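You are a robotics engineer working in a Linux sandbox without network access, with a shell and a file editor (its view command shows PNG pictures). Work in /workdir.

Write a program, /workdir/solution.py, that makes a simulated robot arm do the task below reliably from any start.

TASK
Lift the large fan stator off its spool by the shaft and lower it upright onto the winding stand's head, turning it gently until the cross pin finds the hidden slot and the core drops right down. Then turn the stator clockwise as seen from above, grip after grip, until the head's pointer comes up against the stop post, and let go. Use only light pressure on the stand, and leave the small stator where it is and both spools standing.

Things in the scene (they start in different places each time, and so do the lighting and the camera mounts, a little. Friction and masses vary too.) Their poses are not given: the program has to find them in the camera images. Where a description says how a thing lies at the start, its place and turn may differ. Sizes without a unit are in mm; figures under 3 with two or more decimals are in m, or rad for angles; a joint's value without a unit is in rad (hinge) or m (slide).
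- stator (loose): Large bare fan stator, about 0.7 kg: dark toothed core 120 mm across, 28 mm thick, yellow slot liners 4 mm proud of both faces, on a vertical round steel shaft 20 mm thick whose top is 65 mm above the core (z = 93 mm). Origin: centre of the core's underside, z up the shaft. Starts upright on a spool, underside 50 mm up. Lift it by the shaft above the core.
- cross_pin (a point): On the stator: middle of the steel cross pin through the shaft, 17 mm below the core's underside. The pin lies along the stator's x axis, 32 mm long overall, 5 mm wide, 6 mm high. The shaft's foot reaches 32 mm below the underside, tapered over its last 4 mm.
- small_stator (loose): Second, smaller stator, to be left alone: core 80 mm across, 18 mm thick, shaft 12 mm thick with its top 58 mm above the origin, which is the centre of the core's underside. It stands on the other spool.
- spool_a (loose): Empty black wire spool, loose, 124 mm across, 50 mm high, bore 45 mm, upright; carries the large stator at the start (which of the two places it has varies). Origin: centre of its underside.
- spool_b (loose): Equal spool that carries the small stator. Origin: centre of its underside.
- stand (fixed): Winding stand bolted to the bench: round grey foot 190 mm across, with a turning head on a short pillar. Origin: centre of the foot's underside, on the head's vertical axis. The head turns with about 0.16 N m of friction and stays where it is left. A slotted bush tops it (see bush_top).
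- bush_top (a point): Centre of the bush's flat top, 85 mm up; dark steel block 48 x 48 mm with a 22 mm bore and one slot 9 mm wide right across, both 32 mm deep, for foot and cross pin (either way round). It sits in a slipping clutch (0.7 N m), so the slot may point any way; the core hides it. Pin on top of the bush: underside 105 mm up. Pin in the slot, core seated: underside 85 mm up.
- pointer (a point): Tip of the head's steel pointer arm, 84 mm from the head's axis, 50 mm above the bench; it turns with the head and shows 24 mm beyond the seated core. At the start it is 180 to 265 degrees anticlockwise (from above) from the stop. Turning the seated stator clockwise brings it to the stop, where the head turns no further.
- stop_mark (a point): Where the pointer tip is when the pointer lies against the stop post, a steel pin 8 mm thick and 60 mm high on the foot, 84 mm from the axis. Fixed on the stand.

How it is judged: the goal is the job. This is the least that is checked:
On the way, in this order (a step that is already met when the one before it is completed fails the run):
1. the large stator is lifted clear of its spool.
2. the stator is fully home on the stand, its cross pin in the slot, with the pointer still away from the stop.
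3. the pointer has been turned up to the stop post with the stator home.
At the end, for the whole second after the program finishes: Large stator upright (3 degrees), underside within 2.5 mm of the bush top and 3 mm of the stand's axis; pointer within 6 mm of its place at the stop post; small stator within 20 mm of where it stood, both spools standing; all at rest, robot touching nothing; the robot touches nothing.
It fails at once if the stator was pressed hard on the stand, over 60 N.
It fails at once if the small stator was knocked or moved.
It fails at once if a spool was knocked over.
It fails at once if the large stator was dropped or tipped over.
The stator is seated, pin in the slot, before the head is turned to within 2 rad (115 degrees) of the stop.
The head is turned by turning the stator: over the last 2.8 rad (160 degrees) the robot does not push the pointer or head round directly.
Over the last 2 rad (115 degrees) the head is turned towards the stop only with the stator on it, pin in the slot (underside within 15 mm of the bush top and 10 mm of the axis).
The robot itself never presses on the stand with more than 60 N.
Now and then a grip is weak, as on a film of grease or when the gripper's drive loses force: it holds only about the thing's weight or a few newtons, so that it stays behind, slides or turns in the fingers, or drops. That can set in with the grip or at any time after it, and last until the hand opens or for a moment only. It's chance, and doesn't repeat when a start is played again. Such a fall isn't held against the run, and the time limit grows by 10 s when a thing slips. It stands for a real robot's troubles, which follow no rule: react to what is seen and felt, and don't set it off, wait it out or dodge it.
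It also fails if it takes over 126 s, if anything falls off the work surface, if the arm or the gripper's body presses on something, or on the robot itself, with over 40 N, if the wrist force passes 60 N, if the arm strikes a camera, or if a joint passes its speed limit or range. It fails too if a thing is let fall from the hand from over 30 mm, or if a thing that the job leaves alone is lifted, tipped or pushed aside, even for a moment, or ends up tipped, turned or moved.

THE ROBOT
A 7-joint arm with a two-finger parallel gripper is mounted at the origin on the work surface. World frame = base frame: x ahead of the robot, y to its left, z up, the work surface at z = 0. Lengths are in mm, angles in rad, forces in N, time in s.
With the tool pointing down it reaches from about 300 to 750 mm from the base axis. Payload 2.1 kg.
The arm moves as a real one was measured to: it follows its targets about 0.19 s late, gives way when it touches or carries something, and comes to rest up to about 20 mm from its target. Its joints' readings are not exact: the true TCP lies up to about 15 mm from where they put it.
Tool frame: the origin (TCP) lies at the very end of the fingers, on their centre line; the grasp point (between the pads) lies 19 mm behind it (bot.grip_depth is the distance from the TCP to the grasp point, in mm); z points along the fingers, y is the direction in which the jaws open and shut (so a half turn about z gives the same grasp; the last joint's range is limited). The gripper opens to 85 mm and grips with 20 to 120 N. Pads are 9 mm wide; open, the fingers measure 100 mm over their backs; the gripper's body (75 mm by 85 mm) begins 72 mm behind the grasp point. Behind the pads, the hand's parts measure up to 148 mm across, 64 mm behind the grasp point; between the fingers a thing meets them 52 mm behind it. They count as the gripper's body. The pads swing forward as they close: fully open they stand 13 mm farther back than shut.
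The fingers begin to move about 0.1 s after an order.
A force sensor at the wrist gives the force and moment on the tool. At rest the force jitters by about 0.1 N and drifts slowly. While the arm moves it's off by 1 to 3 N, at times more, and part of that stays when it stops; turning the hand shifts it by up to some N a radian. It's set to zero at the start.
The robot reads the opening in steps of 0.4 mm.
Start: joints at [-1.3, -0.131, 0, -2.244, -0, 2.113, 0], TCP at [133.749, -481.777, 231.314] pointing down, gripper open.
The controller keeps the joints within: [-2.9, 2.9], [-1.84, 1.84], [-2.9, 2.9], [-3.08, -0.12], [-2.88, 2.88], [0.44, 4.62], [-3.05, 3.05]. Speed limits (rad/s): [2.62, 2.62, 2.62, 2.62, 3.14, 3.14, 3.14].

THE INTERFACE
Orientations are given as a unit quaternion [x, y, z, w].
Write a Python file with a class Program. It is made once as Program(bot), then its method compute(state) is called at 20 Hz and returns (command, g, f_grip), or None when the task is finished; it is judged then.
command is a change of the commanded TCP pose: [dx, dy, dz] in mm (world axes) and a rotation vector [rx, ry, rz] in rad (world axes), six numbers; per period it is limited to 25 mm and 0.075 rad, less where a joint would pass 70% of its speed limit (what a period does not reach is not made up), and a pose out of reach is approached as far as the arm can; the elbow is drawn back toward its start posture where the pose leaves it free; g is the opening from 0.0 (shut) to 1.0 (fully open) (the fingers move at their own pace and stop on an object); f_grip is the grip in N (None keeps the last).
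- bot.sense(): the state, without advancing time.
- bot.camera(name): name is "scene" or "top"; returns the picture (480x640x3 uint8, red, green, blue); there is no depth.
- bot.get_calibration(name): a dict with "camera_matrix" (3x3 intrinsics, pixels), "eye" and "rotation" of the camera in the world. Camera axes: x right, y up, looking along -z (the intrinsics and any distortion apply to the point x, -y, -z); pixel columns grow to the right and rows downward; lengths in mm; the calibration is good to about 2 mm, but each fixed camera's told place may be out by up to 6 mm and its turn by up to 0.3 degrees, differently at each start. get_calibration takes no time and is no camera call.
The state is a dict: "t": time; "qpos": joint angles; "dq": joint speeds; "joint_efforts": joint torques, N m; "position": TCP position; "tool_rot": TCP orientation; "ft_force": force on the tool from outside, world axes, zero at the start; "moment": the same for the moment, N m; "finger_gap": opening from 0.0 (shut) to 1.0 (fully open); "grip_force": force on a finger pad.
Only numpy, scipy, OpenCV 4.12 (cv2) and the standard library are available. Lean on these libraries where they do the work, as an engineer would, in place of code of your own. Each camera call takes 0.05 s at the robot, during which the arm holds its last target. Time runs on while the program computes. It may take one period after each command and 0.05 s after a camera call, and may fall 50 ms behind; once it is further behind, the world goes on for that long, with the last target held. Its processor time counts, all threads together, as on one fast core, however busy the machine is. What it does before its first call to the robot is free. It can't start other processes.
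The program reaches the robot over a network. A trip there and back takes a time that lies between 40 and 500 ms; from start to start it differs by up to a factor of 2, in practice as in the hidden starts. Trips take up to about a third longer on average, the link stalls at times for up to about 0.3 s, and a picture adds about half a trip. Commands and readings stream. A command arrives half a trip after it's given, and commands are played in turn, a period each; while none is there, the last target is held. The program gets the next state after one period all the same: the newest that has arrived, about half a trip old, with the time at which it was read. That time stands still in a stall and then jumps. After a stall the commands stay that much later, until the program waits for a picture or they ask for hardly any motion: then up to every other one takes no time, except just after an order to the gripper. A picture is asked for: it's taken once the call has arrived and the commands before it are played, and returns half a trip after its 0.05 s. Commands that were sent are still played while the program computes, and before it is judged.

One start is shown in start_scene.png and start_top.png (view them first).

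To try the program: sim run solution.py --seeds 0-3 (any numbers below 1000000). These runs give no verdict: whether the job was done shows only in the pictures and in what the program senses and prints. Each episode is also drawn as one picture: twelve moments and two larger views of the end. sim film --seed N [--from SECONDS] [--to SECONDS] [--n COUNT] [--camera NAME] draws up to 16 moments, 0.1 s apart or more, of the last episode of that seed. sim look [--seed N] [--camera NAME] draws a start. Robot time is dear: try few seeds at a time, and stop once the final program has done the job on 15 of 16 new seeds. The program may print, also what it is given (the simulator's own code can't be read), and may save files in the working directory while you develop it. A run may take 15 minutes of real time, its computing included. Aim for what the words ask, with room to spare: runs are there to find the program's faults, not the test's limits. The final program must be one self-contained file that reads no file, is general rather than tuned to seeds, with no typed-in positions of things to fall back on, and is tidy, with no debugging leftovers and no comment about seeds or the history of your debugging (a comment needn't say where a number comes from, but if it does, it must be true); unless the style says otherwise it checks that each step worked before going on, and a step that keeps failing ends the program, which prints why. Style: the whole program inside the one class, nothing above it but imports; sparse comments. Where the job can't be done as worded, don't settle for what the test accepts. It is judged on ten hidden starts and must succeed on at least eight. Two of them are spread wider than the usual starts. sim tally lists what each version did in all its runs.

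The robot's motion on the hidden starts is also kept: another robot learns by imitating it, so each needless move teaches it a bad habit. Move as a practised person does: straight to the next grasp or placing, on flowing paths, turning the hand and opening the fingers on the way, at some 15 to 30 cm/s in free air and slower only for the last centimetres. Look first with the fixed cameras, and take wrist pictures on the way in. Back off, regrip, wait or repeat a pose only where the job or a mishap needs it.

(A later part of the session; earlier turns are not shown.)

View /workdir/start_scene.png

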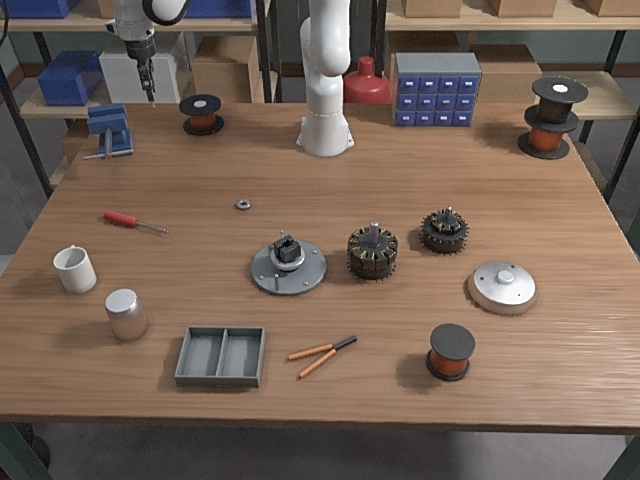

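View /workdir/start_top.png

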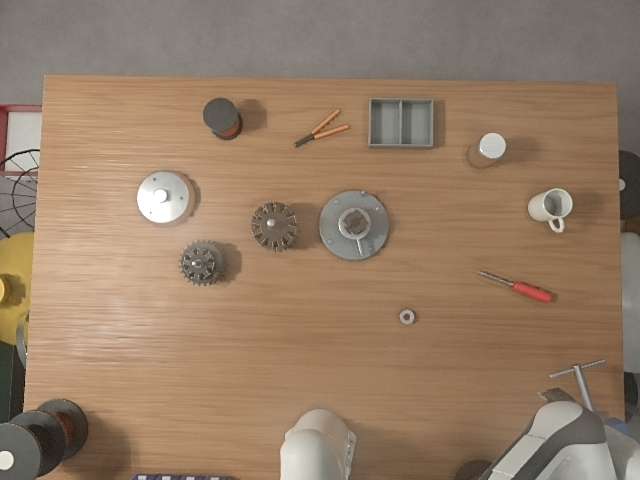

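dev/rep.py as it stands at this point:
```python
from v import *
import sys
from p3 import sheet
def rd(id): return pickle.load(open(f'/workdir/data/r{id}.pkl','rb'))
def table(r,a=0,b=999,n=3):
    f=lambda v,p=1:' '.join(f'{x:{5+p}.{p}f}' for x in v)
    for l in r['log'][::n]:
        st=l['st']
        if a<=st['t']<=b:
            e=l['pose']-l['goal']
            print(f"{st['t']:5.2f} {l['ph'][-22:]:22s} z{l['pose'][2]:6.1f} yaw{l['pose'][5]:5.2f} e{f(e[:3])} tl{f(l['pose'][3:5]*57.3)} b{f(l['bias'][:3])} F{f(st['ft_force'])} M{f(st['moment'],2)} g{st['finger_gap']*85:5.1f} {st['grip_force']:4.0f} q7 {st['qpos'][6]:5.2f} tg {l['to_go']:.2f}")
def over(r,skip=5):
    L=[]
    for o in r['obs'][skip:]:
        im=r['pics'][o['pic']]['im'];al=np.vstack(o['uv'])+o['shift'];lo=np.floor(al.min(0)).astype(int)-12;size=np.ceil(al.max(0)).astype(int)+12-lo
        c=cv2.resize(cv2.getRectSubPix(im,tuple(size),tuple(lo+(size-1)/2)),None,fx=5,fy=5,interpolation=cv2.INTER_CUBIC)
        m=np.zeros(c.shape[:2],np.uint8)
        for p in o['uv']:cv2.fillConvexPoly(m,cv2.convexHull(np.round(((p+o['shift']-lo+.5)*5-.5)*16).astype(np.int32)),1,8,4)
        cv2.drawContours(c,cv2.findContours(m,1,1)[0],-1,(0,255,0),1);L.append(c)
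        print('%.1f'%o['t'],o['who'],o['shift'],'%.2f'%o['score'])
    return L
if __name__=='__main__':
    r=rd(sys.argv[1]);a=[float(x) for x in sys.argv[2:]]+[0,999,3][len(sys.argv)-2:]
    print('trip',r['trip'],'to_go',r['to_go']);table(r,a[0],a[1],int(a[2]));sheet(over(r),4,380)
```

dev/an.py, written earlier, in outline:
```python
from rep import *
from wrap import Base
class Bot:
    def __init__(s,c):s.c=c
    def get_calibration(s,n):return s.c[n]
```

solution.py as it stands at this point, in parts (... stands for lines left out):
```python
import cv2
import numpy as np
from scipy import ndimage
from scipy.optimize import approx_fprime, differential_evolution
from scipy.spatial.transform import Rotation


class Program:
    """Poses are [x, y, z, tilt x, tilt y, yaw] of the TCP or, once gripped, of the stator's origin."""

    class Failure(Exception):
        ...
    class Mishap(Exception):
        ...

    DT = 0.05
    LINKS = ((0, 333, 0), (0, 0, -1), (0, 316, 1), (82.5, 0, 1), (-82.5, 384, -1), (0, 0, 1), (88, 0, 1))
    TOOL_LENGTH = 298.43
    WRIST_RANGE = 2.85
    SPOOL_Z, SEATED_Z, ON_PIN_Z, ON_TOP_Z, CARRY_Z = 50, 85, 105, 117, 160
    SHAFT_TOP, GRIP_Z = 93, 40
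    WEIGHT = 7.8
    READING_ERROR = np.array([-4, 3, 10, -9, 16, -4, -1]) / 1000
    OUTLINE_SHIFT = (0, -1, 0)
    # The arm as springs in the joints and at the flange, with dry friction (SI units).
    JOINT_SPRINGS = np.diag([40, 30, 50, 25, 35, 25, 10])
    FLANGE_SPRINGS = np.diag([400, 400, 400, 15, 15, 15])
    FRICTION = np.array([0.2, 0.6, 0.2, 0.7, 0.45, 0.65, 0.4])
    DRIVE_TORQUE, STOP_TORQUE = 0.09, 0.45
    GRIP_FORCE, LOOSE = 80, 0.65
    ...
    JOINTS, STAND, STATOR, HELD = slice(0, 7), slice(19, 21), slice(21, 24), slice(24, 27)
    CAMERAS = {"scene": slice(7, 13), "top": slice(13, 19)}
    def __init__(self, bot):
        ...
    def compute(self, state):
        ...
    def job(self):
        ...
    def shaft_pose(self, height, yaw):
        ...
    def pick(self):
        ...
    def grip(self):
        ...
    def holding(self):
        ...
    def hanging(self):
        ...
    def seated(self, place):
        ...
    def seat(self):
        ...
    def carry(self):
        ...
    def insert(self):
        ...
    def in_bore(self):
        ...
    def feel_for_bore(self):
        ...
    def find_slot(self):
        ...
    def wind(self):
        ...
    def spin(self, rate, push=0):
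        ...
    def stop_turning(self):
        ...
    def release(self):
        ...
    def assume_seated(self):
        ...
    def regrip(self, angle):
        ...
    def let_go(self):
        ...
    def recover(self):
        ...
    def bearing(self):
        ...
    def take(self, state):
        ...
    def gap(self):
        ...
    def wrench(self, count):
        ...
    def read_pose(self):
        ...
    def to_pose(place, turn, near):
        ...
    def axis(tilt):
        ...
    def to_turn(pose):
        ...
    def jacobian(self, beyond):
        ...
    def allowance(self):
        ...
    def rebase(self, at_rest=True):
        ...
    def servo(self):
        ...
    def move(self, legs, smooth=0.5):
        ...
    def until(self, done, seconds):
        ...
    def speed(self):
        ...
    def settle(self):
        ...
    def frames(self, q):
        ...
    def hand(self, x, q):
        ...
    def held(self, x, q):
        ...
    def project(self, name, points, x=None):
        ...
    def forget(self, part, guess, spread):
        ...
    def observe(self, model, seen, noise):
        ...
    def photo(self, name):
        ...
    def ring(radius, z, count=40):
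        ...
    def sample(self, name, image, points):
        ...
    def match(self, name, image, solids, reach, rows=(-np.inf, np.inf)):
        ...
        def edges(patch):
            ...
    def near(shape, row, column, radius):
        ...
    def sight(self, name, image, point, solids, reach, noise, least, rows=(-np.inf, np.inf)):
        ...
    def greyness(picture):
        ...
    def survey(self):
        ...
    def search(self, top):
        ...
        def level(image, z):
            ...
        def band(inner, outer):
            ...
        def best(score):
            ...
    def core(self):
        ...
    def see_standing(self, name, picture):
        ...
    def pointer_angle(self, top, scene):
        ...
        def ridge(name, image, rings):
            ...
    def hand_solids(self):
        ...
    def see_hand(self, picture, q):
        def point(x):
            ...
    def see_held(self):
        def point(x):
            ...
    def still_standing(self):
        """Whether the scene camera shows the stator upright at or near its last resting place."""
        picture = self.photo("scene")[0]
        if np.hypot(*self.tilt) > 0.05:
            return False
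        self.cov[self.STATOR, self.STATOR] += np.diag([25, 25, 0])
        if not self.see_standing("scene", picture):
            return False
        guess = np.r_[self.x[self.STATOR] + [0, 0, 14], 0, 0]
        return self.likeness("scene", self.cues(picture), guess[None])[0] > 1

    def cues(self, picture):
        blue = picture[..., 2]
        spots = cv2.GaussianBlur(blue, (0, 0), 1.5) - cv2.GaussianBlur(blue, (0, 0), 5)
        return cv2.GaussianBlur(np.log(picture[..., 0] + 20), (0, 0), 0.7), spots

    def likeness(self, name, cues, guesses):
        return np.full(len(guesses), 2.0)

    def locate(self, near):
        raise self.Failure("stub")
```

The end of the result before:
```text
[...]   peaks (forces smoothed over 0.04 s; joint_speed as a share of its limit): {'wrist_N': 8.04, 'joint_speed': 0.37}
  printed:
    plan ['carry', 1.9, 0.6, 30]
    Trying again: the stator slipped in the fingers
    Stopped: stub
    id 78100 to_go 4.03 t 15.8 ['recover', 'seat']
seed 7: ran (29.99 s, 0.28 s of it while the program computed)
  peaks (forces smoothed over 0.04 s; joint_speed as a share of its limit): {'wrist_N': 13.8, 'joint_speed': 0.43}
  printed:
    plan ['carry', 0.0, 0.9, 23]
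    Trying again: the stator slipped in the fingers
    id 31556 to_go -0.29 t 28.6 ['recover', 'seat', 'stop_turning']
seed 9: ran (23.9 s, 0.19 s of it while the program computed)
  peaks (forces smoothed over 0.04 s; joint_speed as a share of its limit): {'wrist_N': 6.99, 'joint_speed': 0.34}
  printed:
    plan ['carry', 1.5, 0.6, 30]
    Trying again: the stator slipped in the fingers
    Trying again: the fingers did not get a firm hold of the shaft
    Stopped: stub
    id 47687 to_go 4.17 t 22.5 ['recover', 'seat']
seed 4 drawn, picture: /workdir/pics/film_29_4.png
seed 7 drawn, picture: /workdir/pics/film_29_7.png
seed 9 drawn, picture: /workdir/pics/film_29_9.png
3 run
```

```bash
cd /workdir/dev; for i in 78100 47687; do cp ../data/r$i.pkl ../data/rd$i.pkl; done; python3 rep.py 31556 7.5 15 3 | cut -c1-175; python3 - <<'E'
from rep import *
L=[]
for id in('d78100','d47687'):
    r=rd(id);L.append(np.hstack([cv2.resize(r['pics'][-2]['im'][130:330,170:450],None,fx=2.8,fy=2.8,interpolation=2),cv2.resize(r['pics'][-1]['im'][150:350,190:470],None,fx=2.8,fy=2.8,interpolation=2)]))
cv2.imwrite('../z.png',np.vstack(L)[...,::-1])
E
```

View /workdir/z.png

```text
trip 0.21106666666666665 to_go -0.2856166962134068
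 7.54 seat/carry             z  50.0 yaw 1.53 e   0.0   -0.1   -0.8 tl  -0.0    0.1 b  -1.3   -1.2   -3.9 F  -1.2   -0.2    2.8 M   0.01    0.42   -0.01 g 17.5   80 q7 -1.32 t
 7.71 seat/carry             z  50.0 yaw 1.53 e   0.1   -0.2   -6.6 tl  -0.1    0.1 b  -1.3   -1.2   -3.9 F  -1.5   -0.2    4.3 M   0.10    0.57   -0.02 g 17.5   80 q7 -1.32 t
 7.85 seat/carry             z  49.7 yaw 1.53 e  -0.1   -0.3  -20.5 tl  -0.2    0.1 b  -1.3   -1.2   -3.9 F  -0.5    0.0   -0.3 M  -0.01    0.12   -0.01 g 22.7    0 q7 -1.32 t
 7.99 seat/carry             z  51.0 yaw 1.53 e   0.6   -0.6  -37.9 tl  -0.2   -0.0 b  -1.3   -1.2   -3.9 F  -0.9   -0.5    0.4 M  -0.03    0.13    0.02 g 23.1    0 q7 -1.32 t
 8.16 seat/carry             z  59.7 yaw 1.52 e   2.4   -0.2  -48.5 tl  -0.2   -0.3 b  -1.3   -1.2   -3.9 F  -2.5   -0.1   -2.6 M  -0.02    0.54    0.00 g 23.1    1 q7 -1.32 t
 8.30 seat/until             z  74.0 yaw 1.52 e   3.6    0.9  -53.6 tl  -0.1   -0.3 b  -1.2   -1.2   -3.9 F  -2.0   -0.3   -2.0 M  -0.01    0.54    0.01 g 23.1    1 q7 -1.33 t
 8.45 seat/until             z  93.7 yaw 1.53 e   5.1    1.3  -33.9 tl  -0.0   -0.3 b  -1.2   -1.1   -3.9 F  -1.8    0.7   -1.9 M   0.00    0.49    0.00 g 23.1    1 q7 -1.34 t
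 8.60 seat/until             z 115.8 yaw 1.53 e   7.9    1.4  -11.8 tl   0.0   -0.8 b  -1.1   -1.1   -3.9 F  -0.5    0.5    1.0 M  -0.03    0.11    0.02 g 23.1    0 q7 -1.34 t
 8.75 seat/until             z 137.2 yaw 1.53 e  10.3    1.2    9.6 tl   0.0   -1.2 b   0.9   -0.9   -2.0 F  -0.3   -0.7    1.0 M  -0.04    0.11    0.02 g 14.7    0 q7 -1.34 t
 8.90 recover/release/until  z 146.1 yaw 1.53 e  10.3    1.1   18.5 tl   0.1   -1.5 b   4.1   -0.6    3.2 F  -0.7   -0.4    0.5 M  -0.05    0.14    0.00 g  0.0    0 q7 -1.35 t
 9.06 recover/release/until  z 146.4 yaw 1.53 e  10.0    1.1   18.8 tl   0.1   -1.5 b   6.1   -0.3    7.2 F  -0.5    0.0   -0.4 M  -0.02    0.13   -0.00 g  0.0    0 q7 -1.35 t
 9.20 recover/release/until  z 145.5 yaw 1.52 e   8.7    0.9   17.9 tl   0.1   -1.3 b   7.3   -0.2    9.4 F  -0.0   -0.1   -0.1 M  -0.02    0.11    0.00 g  8.4    0 q7 -1.35 t
 9.36 recover/move           z 176.6 yaw 1.52 e   1.2   -0.1   10.6 tl  -0.5   -0.5 b   8.3   -0.1   12.9 F  -0.8   -0.1    0.1 M  -0.03    0.13    0.02 g 31.9    0 q7 -1.35 t
 9.50 recover/move           z 167.8 yaw 1.52 e  -5.5   -1.1   -6.2 tl  -0.6    0.6 b   6.6   -0.4   13.6 F  -1.0   -0.8    0.4 M  -0.02    0.13    0.01 g 53.3    0 q7 -1.35 t
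 9.65 recover/move           z 160.4 yaw 1.52 e  -9.9   -1.9  -30.8 tl  -0.7    1.4 b   3.7   -0.9   11.6 F  -0.8    0.0    0.1 M  -0.03    0.09    0.02 g 56.5    0 q7 -1.35 t
 9.80 recover/move           z 157.2 yaw 1.52 e -11.3   -2.2  -45.9 tl  -0.7    1.8 b   1.2   -1.2    9.0 F  -0.9   -0.3   -0.3 M  -0.04    0.09    0.01 g 78.4    0 q7 -1.35 t
 9.96 recover/move           z 158.4 yaw 1.53 e -10.0   -1.7  -46.6 tl  -0.5    1.7 b   0.8   -1.3    8.3 F  -0.7   -0.7   -0.4 M  -0.05    0.10    0.01 g 84.8    0 q7 -1.35 t
10.10 recover/settle/until   z 168.2 yaw 1.53 e  -4.5   -0.6  -36.8 tl  -0.2    1.0 b   0.7   -1.3    7.8 F  -0.8   -0.1   -1.0 M  -0.03    0.08    0.01 g 84.8    0 q7 -1.36 t
10.25 recover/settle/until   z 184.5 yaw 1.53 e  -0.2    0.0  -20.5 tl  -0.0    0.5 b   0.8   -1.3    5.0 F  -0.4    0.4    0.1 M  -0.04    0.08   -0.01 g 84.8    0 q7 -1.36 t
10.41 recover/settle/until   z 193.9 yaw 1.53 e   0.9    0.3  -11.1 tl   0.1    0.1 b   1.2   -1.2    2.5 F  -1.1   -0.4    0.8 M  -0.04    0.11   -0.00 g 84.8    0 q7 -1.36 t
10.93 pick/move              z 197.0 yaw 1.53 e  -0.2    0.1   -7.8 tl   0.0    0.2 b   1.1   -1.1    1.3 F  -0.4    0.0    0.0 M  -0.02    0.11    0.01 g 84.8    0 q7 -1.36 t
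11.10 pick/move              z 197.9 yaw 1.53 e  -0.4    0.1   -4.4 tl   0.0    0.1 b   0.9   -1.1    0.2 F  -0.5    0.1   -0.1 M  -0.04    0.11    0.01 g 84.8    0 q7 -1.36 t
11.24 pick/move              z 198.0 yaw 1.53 e  -0.5   -0.1    3.3 tl   0.0    0.1 b   0.8   -1.1   -1.2 F  -0.5   -0.1   -0.0 M  -0.03    0.09   -0.00 g 84.8    0 q7 -1.36 t
11.37 pick/move              z 198.0 yaw 1.53 e  -0.7   -0.3   14.2 tl   0.0    0.1 b   0.8   -1.1   -2.4 F  -0.5   -0.1   -0.2 M  -0.04    0.09   -0.00 g 84.8    0 q7 -1.36 t
11.37 pick/move              z 198.0 yaw 1.53 e  -0.8   -0.5   23.4 tl   0.0    0.1 b   0.8   -1.1   -2.4 F  -0.5   -0.1   -0.2 M  -0.04    0.09   -0.00 g 84.8    0 q7 -1.36 t
11.70 pick/move              z 196.0 yaw 1.53 e  -2.3   -0.8   25.4 tl   0.0    0.3 b   0.5   -1.1   -1.7 F  -0.7   -0.1    0.2 M  -0.05    0.11    0.00 g 84.8    0 q7 -1.36 t
11.84 pick/move              z 194.2 yaw 1.53 e  -3.1   -0.9   24.2 tl  -0.0    0.4 b   0.1   -1.2   -0.1 F  -0.6   -0.4   -0.1 M  -0.04    0.12   -0.00 g 84.8    0 q7 -1.36 t
12.61 pick                   z 167.4 yaw 1.53 e   0.1   -0.0    0.2 tl   0.1    0.3 b  -2.0   -1.0   -2.6 F  -0.6   -0.2   -0.2 M  -0.05    0.09    0.01 g 84.8    0 q7 -1.36 t
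12.74 pick                   z 167.4 yaw 1.53 e  -0.2    0.0    4.6 tl   0.1    0.3 b  -2.0   -1.0   -2.6 F  -0.6    0.0    0.1 M  -0.02    0.09    0.01 g 84.8    0 q7 -1.36 t
12.90 pick                   z 167.4 yaw 1.53 e  -1.0    0.0   16.4 tl   0.1    0.3 b  -2.0   -1.0   -2.6 F  -0.6    0.1    0.0 M  -0.03    0.10   -0.00 g 83.6    0 q7 -1.36 t
13.05 pick                   z 167.3 yaw 1.53 e  -1.8   -0.0   30.6 tl   0.1    0.2 b  -1.9   -1.0   -2.2 F  -0.7   -0.0    0.1 M  -0.04    0.11    0.01 g 64.1    0 q7 -1.36 t
13.19 pick                   z 165.3 yaw 1.53 e  -1.8    0.1   40.6 tl   0.1    0.1 b  -2.0   -1.0   -1.3 F  -0.5   -0.3    0.3 M  -0.03    0.12    0.00 g 63.7    0 q7 -1.36 t
13.35 pick                   z 155.9 yaw 1.53 e  -1.2    0.2   41.7 tl   0.2   -0.2 b  -2.0   -1.0   -0.8 F   0.1   -1.1    0.7 M  -0.03    0.11    0.01 g 63.7    0 q7 -1.36 t
13.51 pick                   z 140.1 yaw 1.53 e  -0.9    0.3   36.2 tl   0.3   -0.2 b  -2.0   -1.0   -0.5 F  -0.8   -0.6   -0.1 M  -0.05    0.12    0.03 g 63.7    0 q7 -1.36 t
13.64 pick                   z 126.5 yaw 1.52 e  -0.9    0.5   31.4 tl   0.3   -0.1 b  -2.1   -0.9   -0.2 F  -1.0   -0.9   -0.7 M  -0.04    0.12    0.00 g 63.7    0 q7 -1.36 t
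13.80 pick                   z 113.5 yaw 1.52 e  -0.6    0.6   22.8 tl   0.3   -0.0 b  -2.1   -0.9   -0.1 F  -0.1   -0.4    0.2 M  -0.04    0.10    0.02 g 63.7    0 q7 -1.36 t
13.95 pick                   z 103.4 yaw 1.52 e  -0.5    0.7   13.4 tl   0.3   -0.0 b  -2.2   -0.8    0.1 F  -1.2   -0.3   -0.7 M  -0.05    0.11    0.01 g 63.7    0 q7 -1.36 t
14.11 pick/grip/until        z  93.9 yaw 1.52 e  -0.6    0.7    4.0 tl   0.3   -0.0 b  -2.2   -0.8    0.1 F  -0.5   -0.3   -0.4 M  -0.05    0.11    0.01 g 63.7    0 q7 -1.36 t
14.25 pick/grip/until        z  88.4 yaw 1.52 e  -0.6    0.7   -1.6 tl   0.3    0.1 b  -2.2   -0.8    0.1 F  -1.1   -0.7   -0.1 M  -0.04    0.11    0.00 g 63.7    0 q7 -1.36 t
14.40 pick/grip/until        z  86.5 yaw 1.52 e  -0.6    0.8   -3.5 tl   0.3    0.1 b  -2.2   -0.8    0.1 F  -0.6   -0.4   -0.2 M  -0.05    0.11    0.02 g 55.3    0 q7 -1.36 t
14.56 pick/grip/until        z  86.5 yaw 1.52 e  -0.5    0.8   -3.5 tl   0.3    0.1 b  -2.2   -0.8    0.1 F  -0.7   -0.4   -0.2 M  -0.06    0.10    0.02 g 31.9    0 q7 -1.36 t
14.70 seat/carry             z  50.1 yaw 1.52 e   0.1    0.0   -0.1 tl  -0.0   -0.1 b  -1.8    0.4   -2.8 F   0.5   -0.3    2.2 M  -0.02    0.07    0.01 g 17.5   80 q7 -1.36 t
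14.86 seat/carry             z  50.1 yaw 1.53 e   0.0    0.0   -3.8 tl  -0.0   -0.1 b  -1.8    0.4   -2.8 F   0.5   -0.3    0.8 M   0.00    0.12    0.00 g 17.5   79 q7 -1.36 t
15.00 seat/carry             z  50.1 yaw 1.53 e   0.0    0.0  -14.8 tl  -0.0   -0.1 b  -1.8    0.4   -2.8 F   0.4   -0.3    0.8 M   0.01    0.15    0.02 g 17.5   79 q7 -1.36 t
10.9 see_standing [0.09 0.35] 0.38
12.6 see_hand [-0.03 -0.97] 0.50
18.1 see_hand [0.24 0.87] 0.52
18.1 carry [-0.74  0.63] 0.45
18.1 see_held [-0.74  0.63] 0.45
27.9 see_standing [0.37 0.32] 0.44
```

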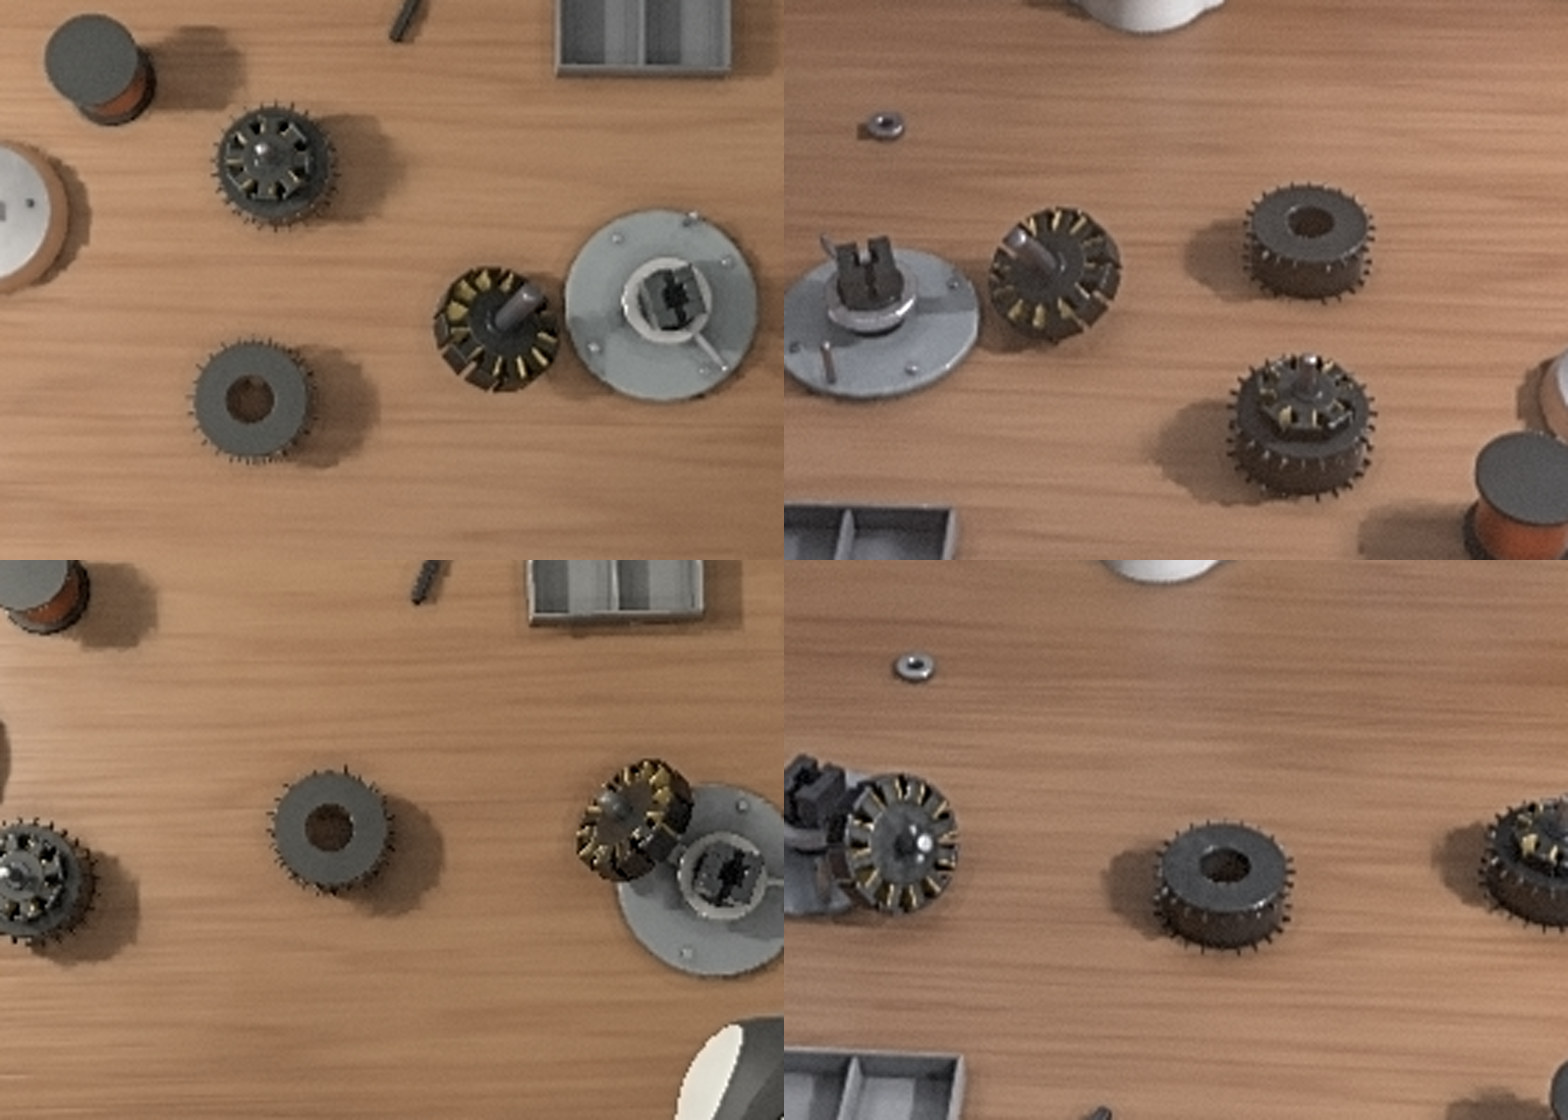

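```bash
cd /workdir; python3 - <<'E'
exec(open('dev/ed.py').read())
s=s[:s.index("        guess = np.r_[self.x[self.STATOR] + [0, 0, 14], 0, 0]")]+'''        guess = np.r_[self.x[self.STATOR] + [0, 0, 14], 0, 0]
        return self.likeness("scene", self.shade(picture), guess[None])[0] > self.LIKELY

    @staticmethod
    def shade(picture):
        return cv2.GaussianBlur(np.log(picture[..., 0] + 20), (0, 0), 0.7)

    def likeness(self, name, shade, guesses):
        """For rows of [core's middle, tilt]: how well a dark outline and twelve slots show there."""
        middle = guesses[:, None, :3]
        turn = Rotation.from_rotvec(np.c_[guesses[:, 3:], np.zeros(len(guesses))]).as_matrix()
        spokes, axis = self.ring(1, 0, 72) @ turn.transpose(0, 2, 1), turn[:, None, :, 2]
        view = self.calibration[name]["eye"] - middle
        view /= np.linalg.norm(view, axis=2, keepdims=True)
        face = 14 * axis * np.sign(np.sum(axis * view, axis=2, keepdims=True))
        rim = 60 * spokes - face * np.sign(np.sum(spokes * view, axis=2, keepdims=True))
        inside, outside = (self.sample(name, shade, middle + scale * rim) for scale in (0.955, 1.045))
        slots = np.mean([self.sample(name, shade, middle + face + r * spokes) for r in (40, 45, 50)], axis=0)
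        waves = abs(np.fft.rfft(slots, axis=1)) / 72
        teeth = np.hypot(waves[:, 12], waves[:, 24]) - waves[:, [9, 10, 14, 15]].mean(axis=1)
        return np.tanh((outside - inside) / 0.4).mean(axis=1) * (0.3 + 10 * np.maximum(teeth, 0))

    def locate(self, near):
        """Fit the stator's whole pose to both pictures, starting from the dark round things near a place."""
        shades = {name: self.shade(self.photo(name)[0]) for name in self.CAMERAS}
        bench = np.stack(np.mgrid[-300:300:5.0, -300:300:5.0], -1) + near
        dark = -self.sample("top", shades["top"], np.dstack([bench, np.full(bench.shape[:2], 60)]))
        blobs = ndimage.gaussian_filter(dark, 5) - ndimage.gaussian_filter(dark, 12)
        peaks = blobs == ndimage.maximum_filter(blobs, 15)

        def misfit(guesses):
            return -sum(self.likeness(name, shades[name], np.atleast_2d(guesses.T)) for name in shades)

        fits = [differential_evolution(misfit, [(x - 25, x + 25), (y - 25, y + 25), (25, 135), (-1, 1), (-1, 1)],
                                       popsize=12, maxiter=60, tol=0.003, seed=0, polish=False,
                                       vectorized=True, updating="deferred")
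                for x, y in bench[peaks][np.argsort(-blobs[peaks])[:4]]]
        fit = min(fits, key=lambda fit: fit.fun)
        if -fit.fun < 2 * self.LIKELY or np.hypot(*fit.x[3:]) > 1:
            raise self.Failure("the stator is not found anywhere with its shaft up")
        self.tilt = fit.x[3:] * (np.hypot(*fit.x[3:]) > 0.05)
        self.forget(self.STATOR, fit.x[:3] - 14 * self.axis(self.tilt), [1.5] * 3)
        if self.seated(self.x[self.STATOR]):
            self.assume_seated()
'''
rep("    WEIGHT = 7.8\n","    WEIGHT = 7.8\n    LIKELY = 0.45\n")
done()
E
cat > dev/loc.py <<'E'
from an import *
import time,wrap
de=wrap._ns['differential_evolution'];F=[]
def de2(*a,**k):
    r=de(*a,**k);F.append(r);return r
wrap._ns['differential_evolution']=de2
L=[]
def test(tag,r,pt,ps,x,near):
    p=Base(Bot(r['cal']));p.x=x.copy();p.photo=lambda n:({'top':pt,'scene':ps}[n]['im'].astype(np.float32),0);F.clear();t=time.process_time()
    try:p.locate(near)
    except p.Failure as e:print(e)
    print(tag,'%.2fs'%(time.process_time()-t),p.x[21:24],p.x[21:24]-x[21:24],np.degrees(p.tilt),[round(-f.fun,2) for f in F],[f.nit for f in F])
    R=Rot.from_rotvec([*p.tilt,0]);o=p.x[21:24]
    for n,pc in(('top',pt),('scene',ps)):
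        u=p.project(n,o+R.apply([0,0,25]));a=cv2.resize(cv2.getRectSubPix(pc['im'],(76,76),tuple(u)),None,fx=5,fy=5,interpolation=2)
        for rg in(p.ring(60,28),p.ring(10,93),p.ring(10,28)):cv2.polylines(a,[((p.project(n,o+R.apply(rg))-u+38)*5).astype(np.int32)],1,(0,255,0))
        if tag[0]=='d':L.append(a)
for id in sys.argv[1:]:
    r=rd(id)
    if id[0]=='d':test(id,r,r['pics'][-2],r['pics'][-1],r['pics'][-1]['x'],r['pics'][-1]['x'][19:21]+[0,120])
    else:
        x=r['pics'][2]['x'];test(id,r,r['pics'][0],r['pics'][1],x,x[21:23])
        p=Base(Bot(r['cal']));p.x=r['pics'][-1]['x'];sh=p.shade(r['pics'][-1]['im'].astype(np.float32))
        print('    scene: start',p.likeness('scene',p.shade(r['pics'][1]['im'].astype(np.float32)),np.r_[x[21:23],64,0,0][None]),'seated',p.likeness('scene',sh,np.r_[p.x[19:21],99,0,0][None]),'empty spool',max(p.likeness('scene',sh,np.array([[x[21]+a,x[22]+b,64,0,0] for a in range(-16,17,2) for b in range(-10,11,2)],float))))
sheet(L,4,380)
E
cd dev; python3 loc.py d78100 d47687 80944 56644 23672 8975 31556 1864 | sed 's/np.float64//g'
```

View /workdir/z.png

```text
d78100 1.21s [508.56 -52.95  29.37] [  62.17 -229.64  -20.68] [21.09 22.92] [(1.77), (0.36), (0.33), (0.19)] [37, 60, 41, 60]
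the stator is not found anywhere with its shaft up
d47687 1.28s [572.42  90.03  50.05] [0. 0. 0.] [0. 0.] [(1.93), (0.18), (0.39), (0.13)] [42, 60, 42, 52]
80944 1.28s [561.03 279.03  50.85] [-2.88  1.17  0.81] [3.5  2.47] [(0.51), (1.45), (0.19), (0.1)] [49, 41, 52, 60]
    scene: start [0.05] seated [0.64] empty spool 0.04769177
56644 1.30s [605.05  70.37  85.33] [-7.85 -7.06 35.32] [-8.43  1.7 ] [(0.58), (0.19), (1.2), (0.22)] [53, 60, 60, 60]
    scene: start [0.18] seated [0.52] empty spool 0.027490122
23672 1.13s [536.67 238.62  57.95] [-0.32 -6.44  7.91] [-5.8  -2.26] [(0.6), (0.17), (1.59), (0.09)] [52, 46, 57, 50]
    scene: start [0.54] seated [0.8] empty spool 0.033545524
8975 1.08s [555.   167.6   49.67] [ 0.1  -0.93 -0.31] [-0.  0.] [(0.47), (0.31), (1.05), (0.12)] [46, 53, 38, 60]
    scene: start [0.39] seated [0.55] empty spool 0.032469302
31556 1.21s [528.68  80.28  82.14] [-5.76 -7.9  32.16] [-6.73  2.43] [(0.48), (0.2), (1.33), (0.31)] [60, 60, 46, 60]
    scene: start [0.45] seated [0.54] empty spool 0.037858367
1864 1.14s [623.02  13.76  50.17] [ 0.52 -2.71  0.18] [-4.11 -1.9 ] [(0.52), (1.95), (0.34), (0.26)] [51, 50, 55, 60]
    scene: start [0.28] seated [0.5] empty spool 0.034360938
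```

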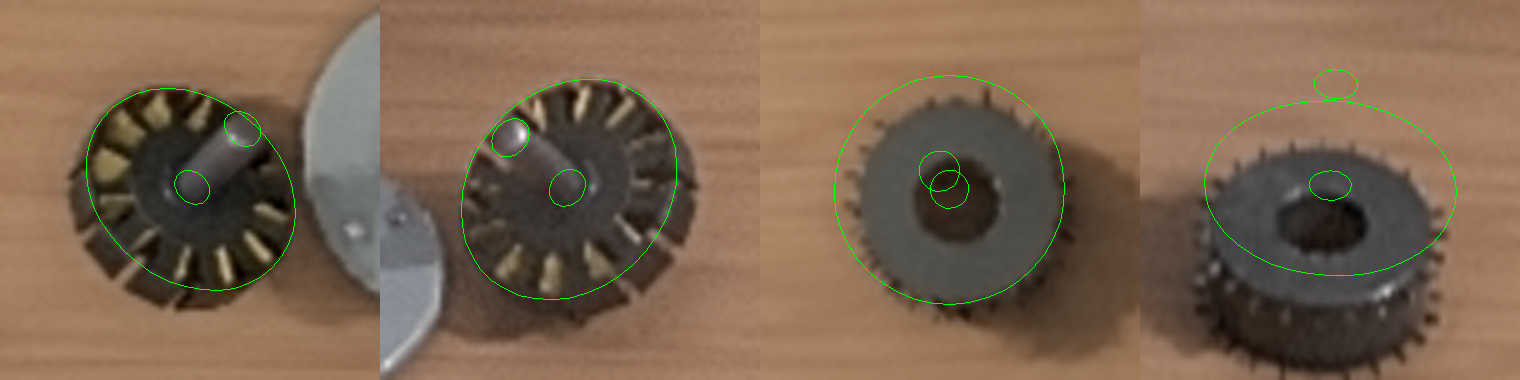

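```bash
cd /workdir; python3 - <<'E'
exec(open('dev/ed.py').read())
rep("        return np.tanh((outside - inside) / 0.4).mean(axis=1) * (0.3 + 10 * np.maximum(teeth, 0))","        return np.tanh(np.maximum(outside - inside, 0) / 0.4).mean(axis=1), teeth")
rep('''guess[None])[0] > self.LIKELY''','''guess[None])[1][0] > self.TEETH_SEEN''')
rep("    LIKELY = 0.45\n","    TEETH_SEEN = 0.025\n")
rep('''            return -sum(self.likeness(name, shades[name], np.atleast_2d(guesses.T)) for name in shades)
''','''            outline, teeth = zip(*(self.likeness(name, shades[name], guesses.T) for name in shades))
            return -np.sum(outline, axis=0) - 3 * np.sqrt(np.maximum(teeth, 0)).sum(axis=0)
''')
rep("-fit.fun < 2 * self.LIKELY or np.hypot(*fit.x[3:]) > 1:","-fit.fun < 2 or np.hypot(*fit.x[3:]) > 1.15:")
done()
E
cd dev; sed -i "s/,'empty spool',max(p.likeness(\(.*\),float))))$/,'empty spool',max(p.likeness(\1,float))[1]))/" loc.py;  python3 loc.py d78100 d47687 80944 56644 23672 8975 31556 1864 | sed 's/np.float64//g;s/array//g;s/, dtype=float32//g'
```

View /workdir/z.png

```text
d78100 0.99s [508.94 -53.03  29.38] [  62.55 -229.72  -20.67] [21.06 22.75] [(3.21), (1.85), (1.28), (1.23)] [34, 60, 52, 58]
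d47687 0.97s [ 561.89 -209.45   50.26] [ -10.53 -299.47    0.21] [-48.32  32.89] [(3.36), (0.68), (1.48), (1.08)] [36, 60, 45, 60]
80944 1.20s [561.59 279.48  51.41] [-2.32  1.62  1.37] [3.95 1.71] [(1.77), (3.11), (0.81), (0.83)] [60, 38, 60, 60]
    scene: start (([0.25]), ([0.])) seated (([0.52]), ([0.1])) empty spool 0.0034515266
56644 1.30s [609.35  69.17  49.84] [-3.56 -8.25 -0.17] [-13.44   5.65] [(1.99), (1.23), (2.49), (1.08)] [60, 60, 60, 60]
    scene: start (([0.36]), ([0.04])) seated (([0.63]), ([0.06])) empty spool 0.005749222
23672 1.18s [532.   236.39  96.4 ] [-4.99 -8.67 46.36] [ 6.42 -0.5 ] [(2.21), (0.96), (2.4), (0.83)] [50, 60, 45, 60]
    scene: start (([0.49]), ([0.09])) seated (([0.63]), ([0.1])) empty spool 0.0060964306
8975 1.17s [554.9  167.78  50.12] [-0.01 -0.76  0.13] [-0.  0.] [(1.77), (1.19), (2.65), (0.73)] [50, 48, 33, 60]
    scene: start (([0.48]), ([0.05])) seated (([0.67]), ([0.06])) empty spool 0.004060537
31556 1.41s [531.97  81.62  49.41] [-2.46 -6.55 -0.57] [-6.3   4.11] [(1.84), (1.36), (2.79), (1.25)] [60, 60, 51, 60]
    scene: start (([0.44]), ([0.08])) seated (([0.6]), ([0.06])) empty spool 0.0067616915
1864 1.17s [621.79  14.62  49.41] [-0.71 -1.85 -0.59] [-2.86  0.76] [(1.89), (3.23), (1.35), (1.37)] [59, 33, 47, 58]
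    scene: start (([0.45]), ([0.04])) seated (([0.57]), ([0.06])) empty spool 0.007477502
```

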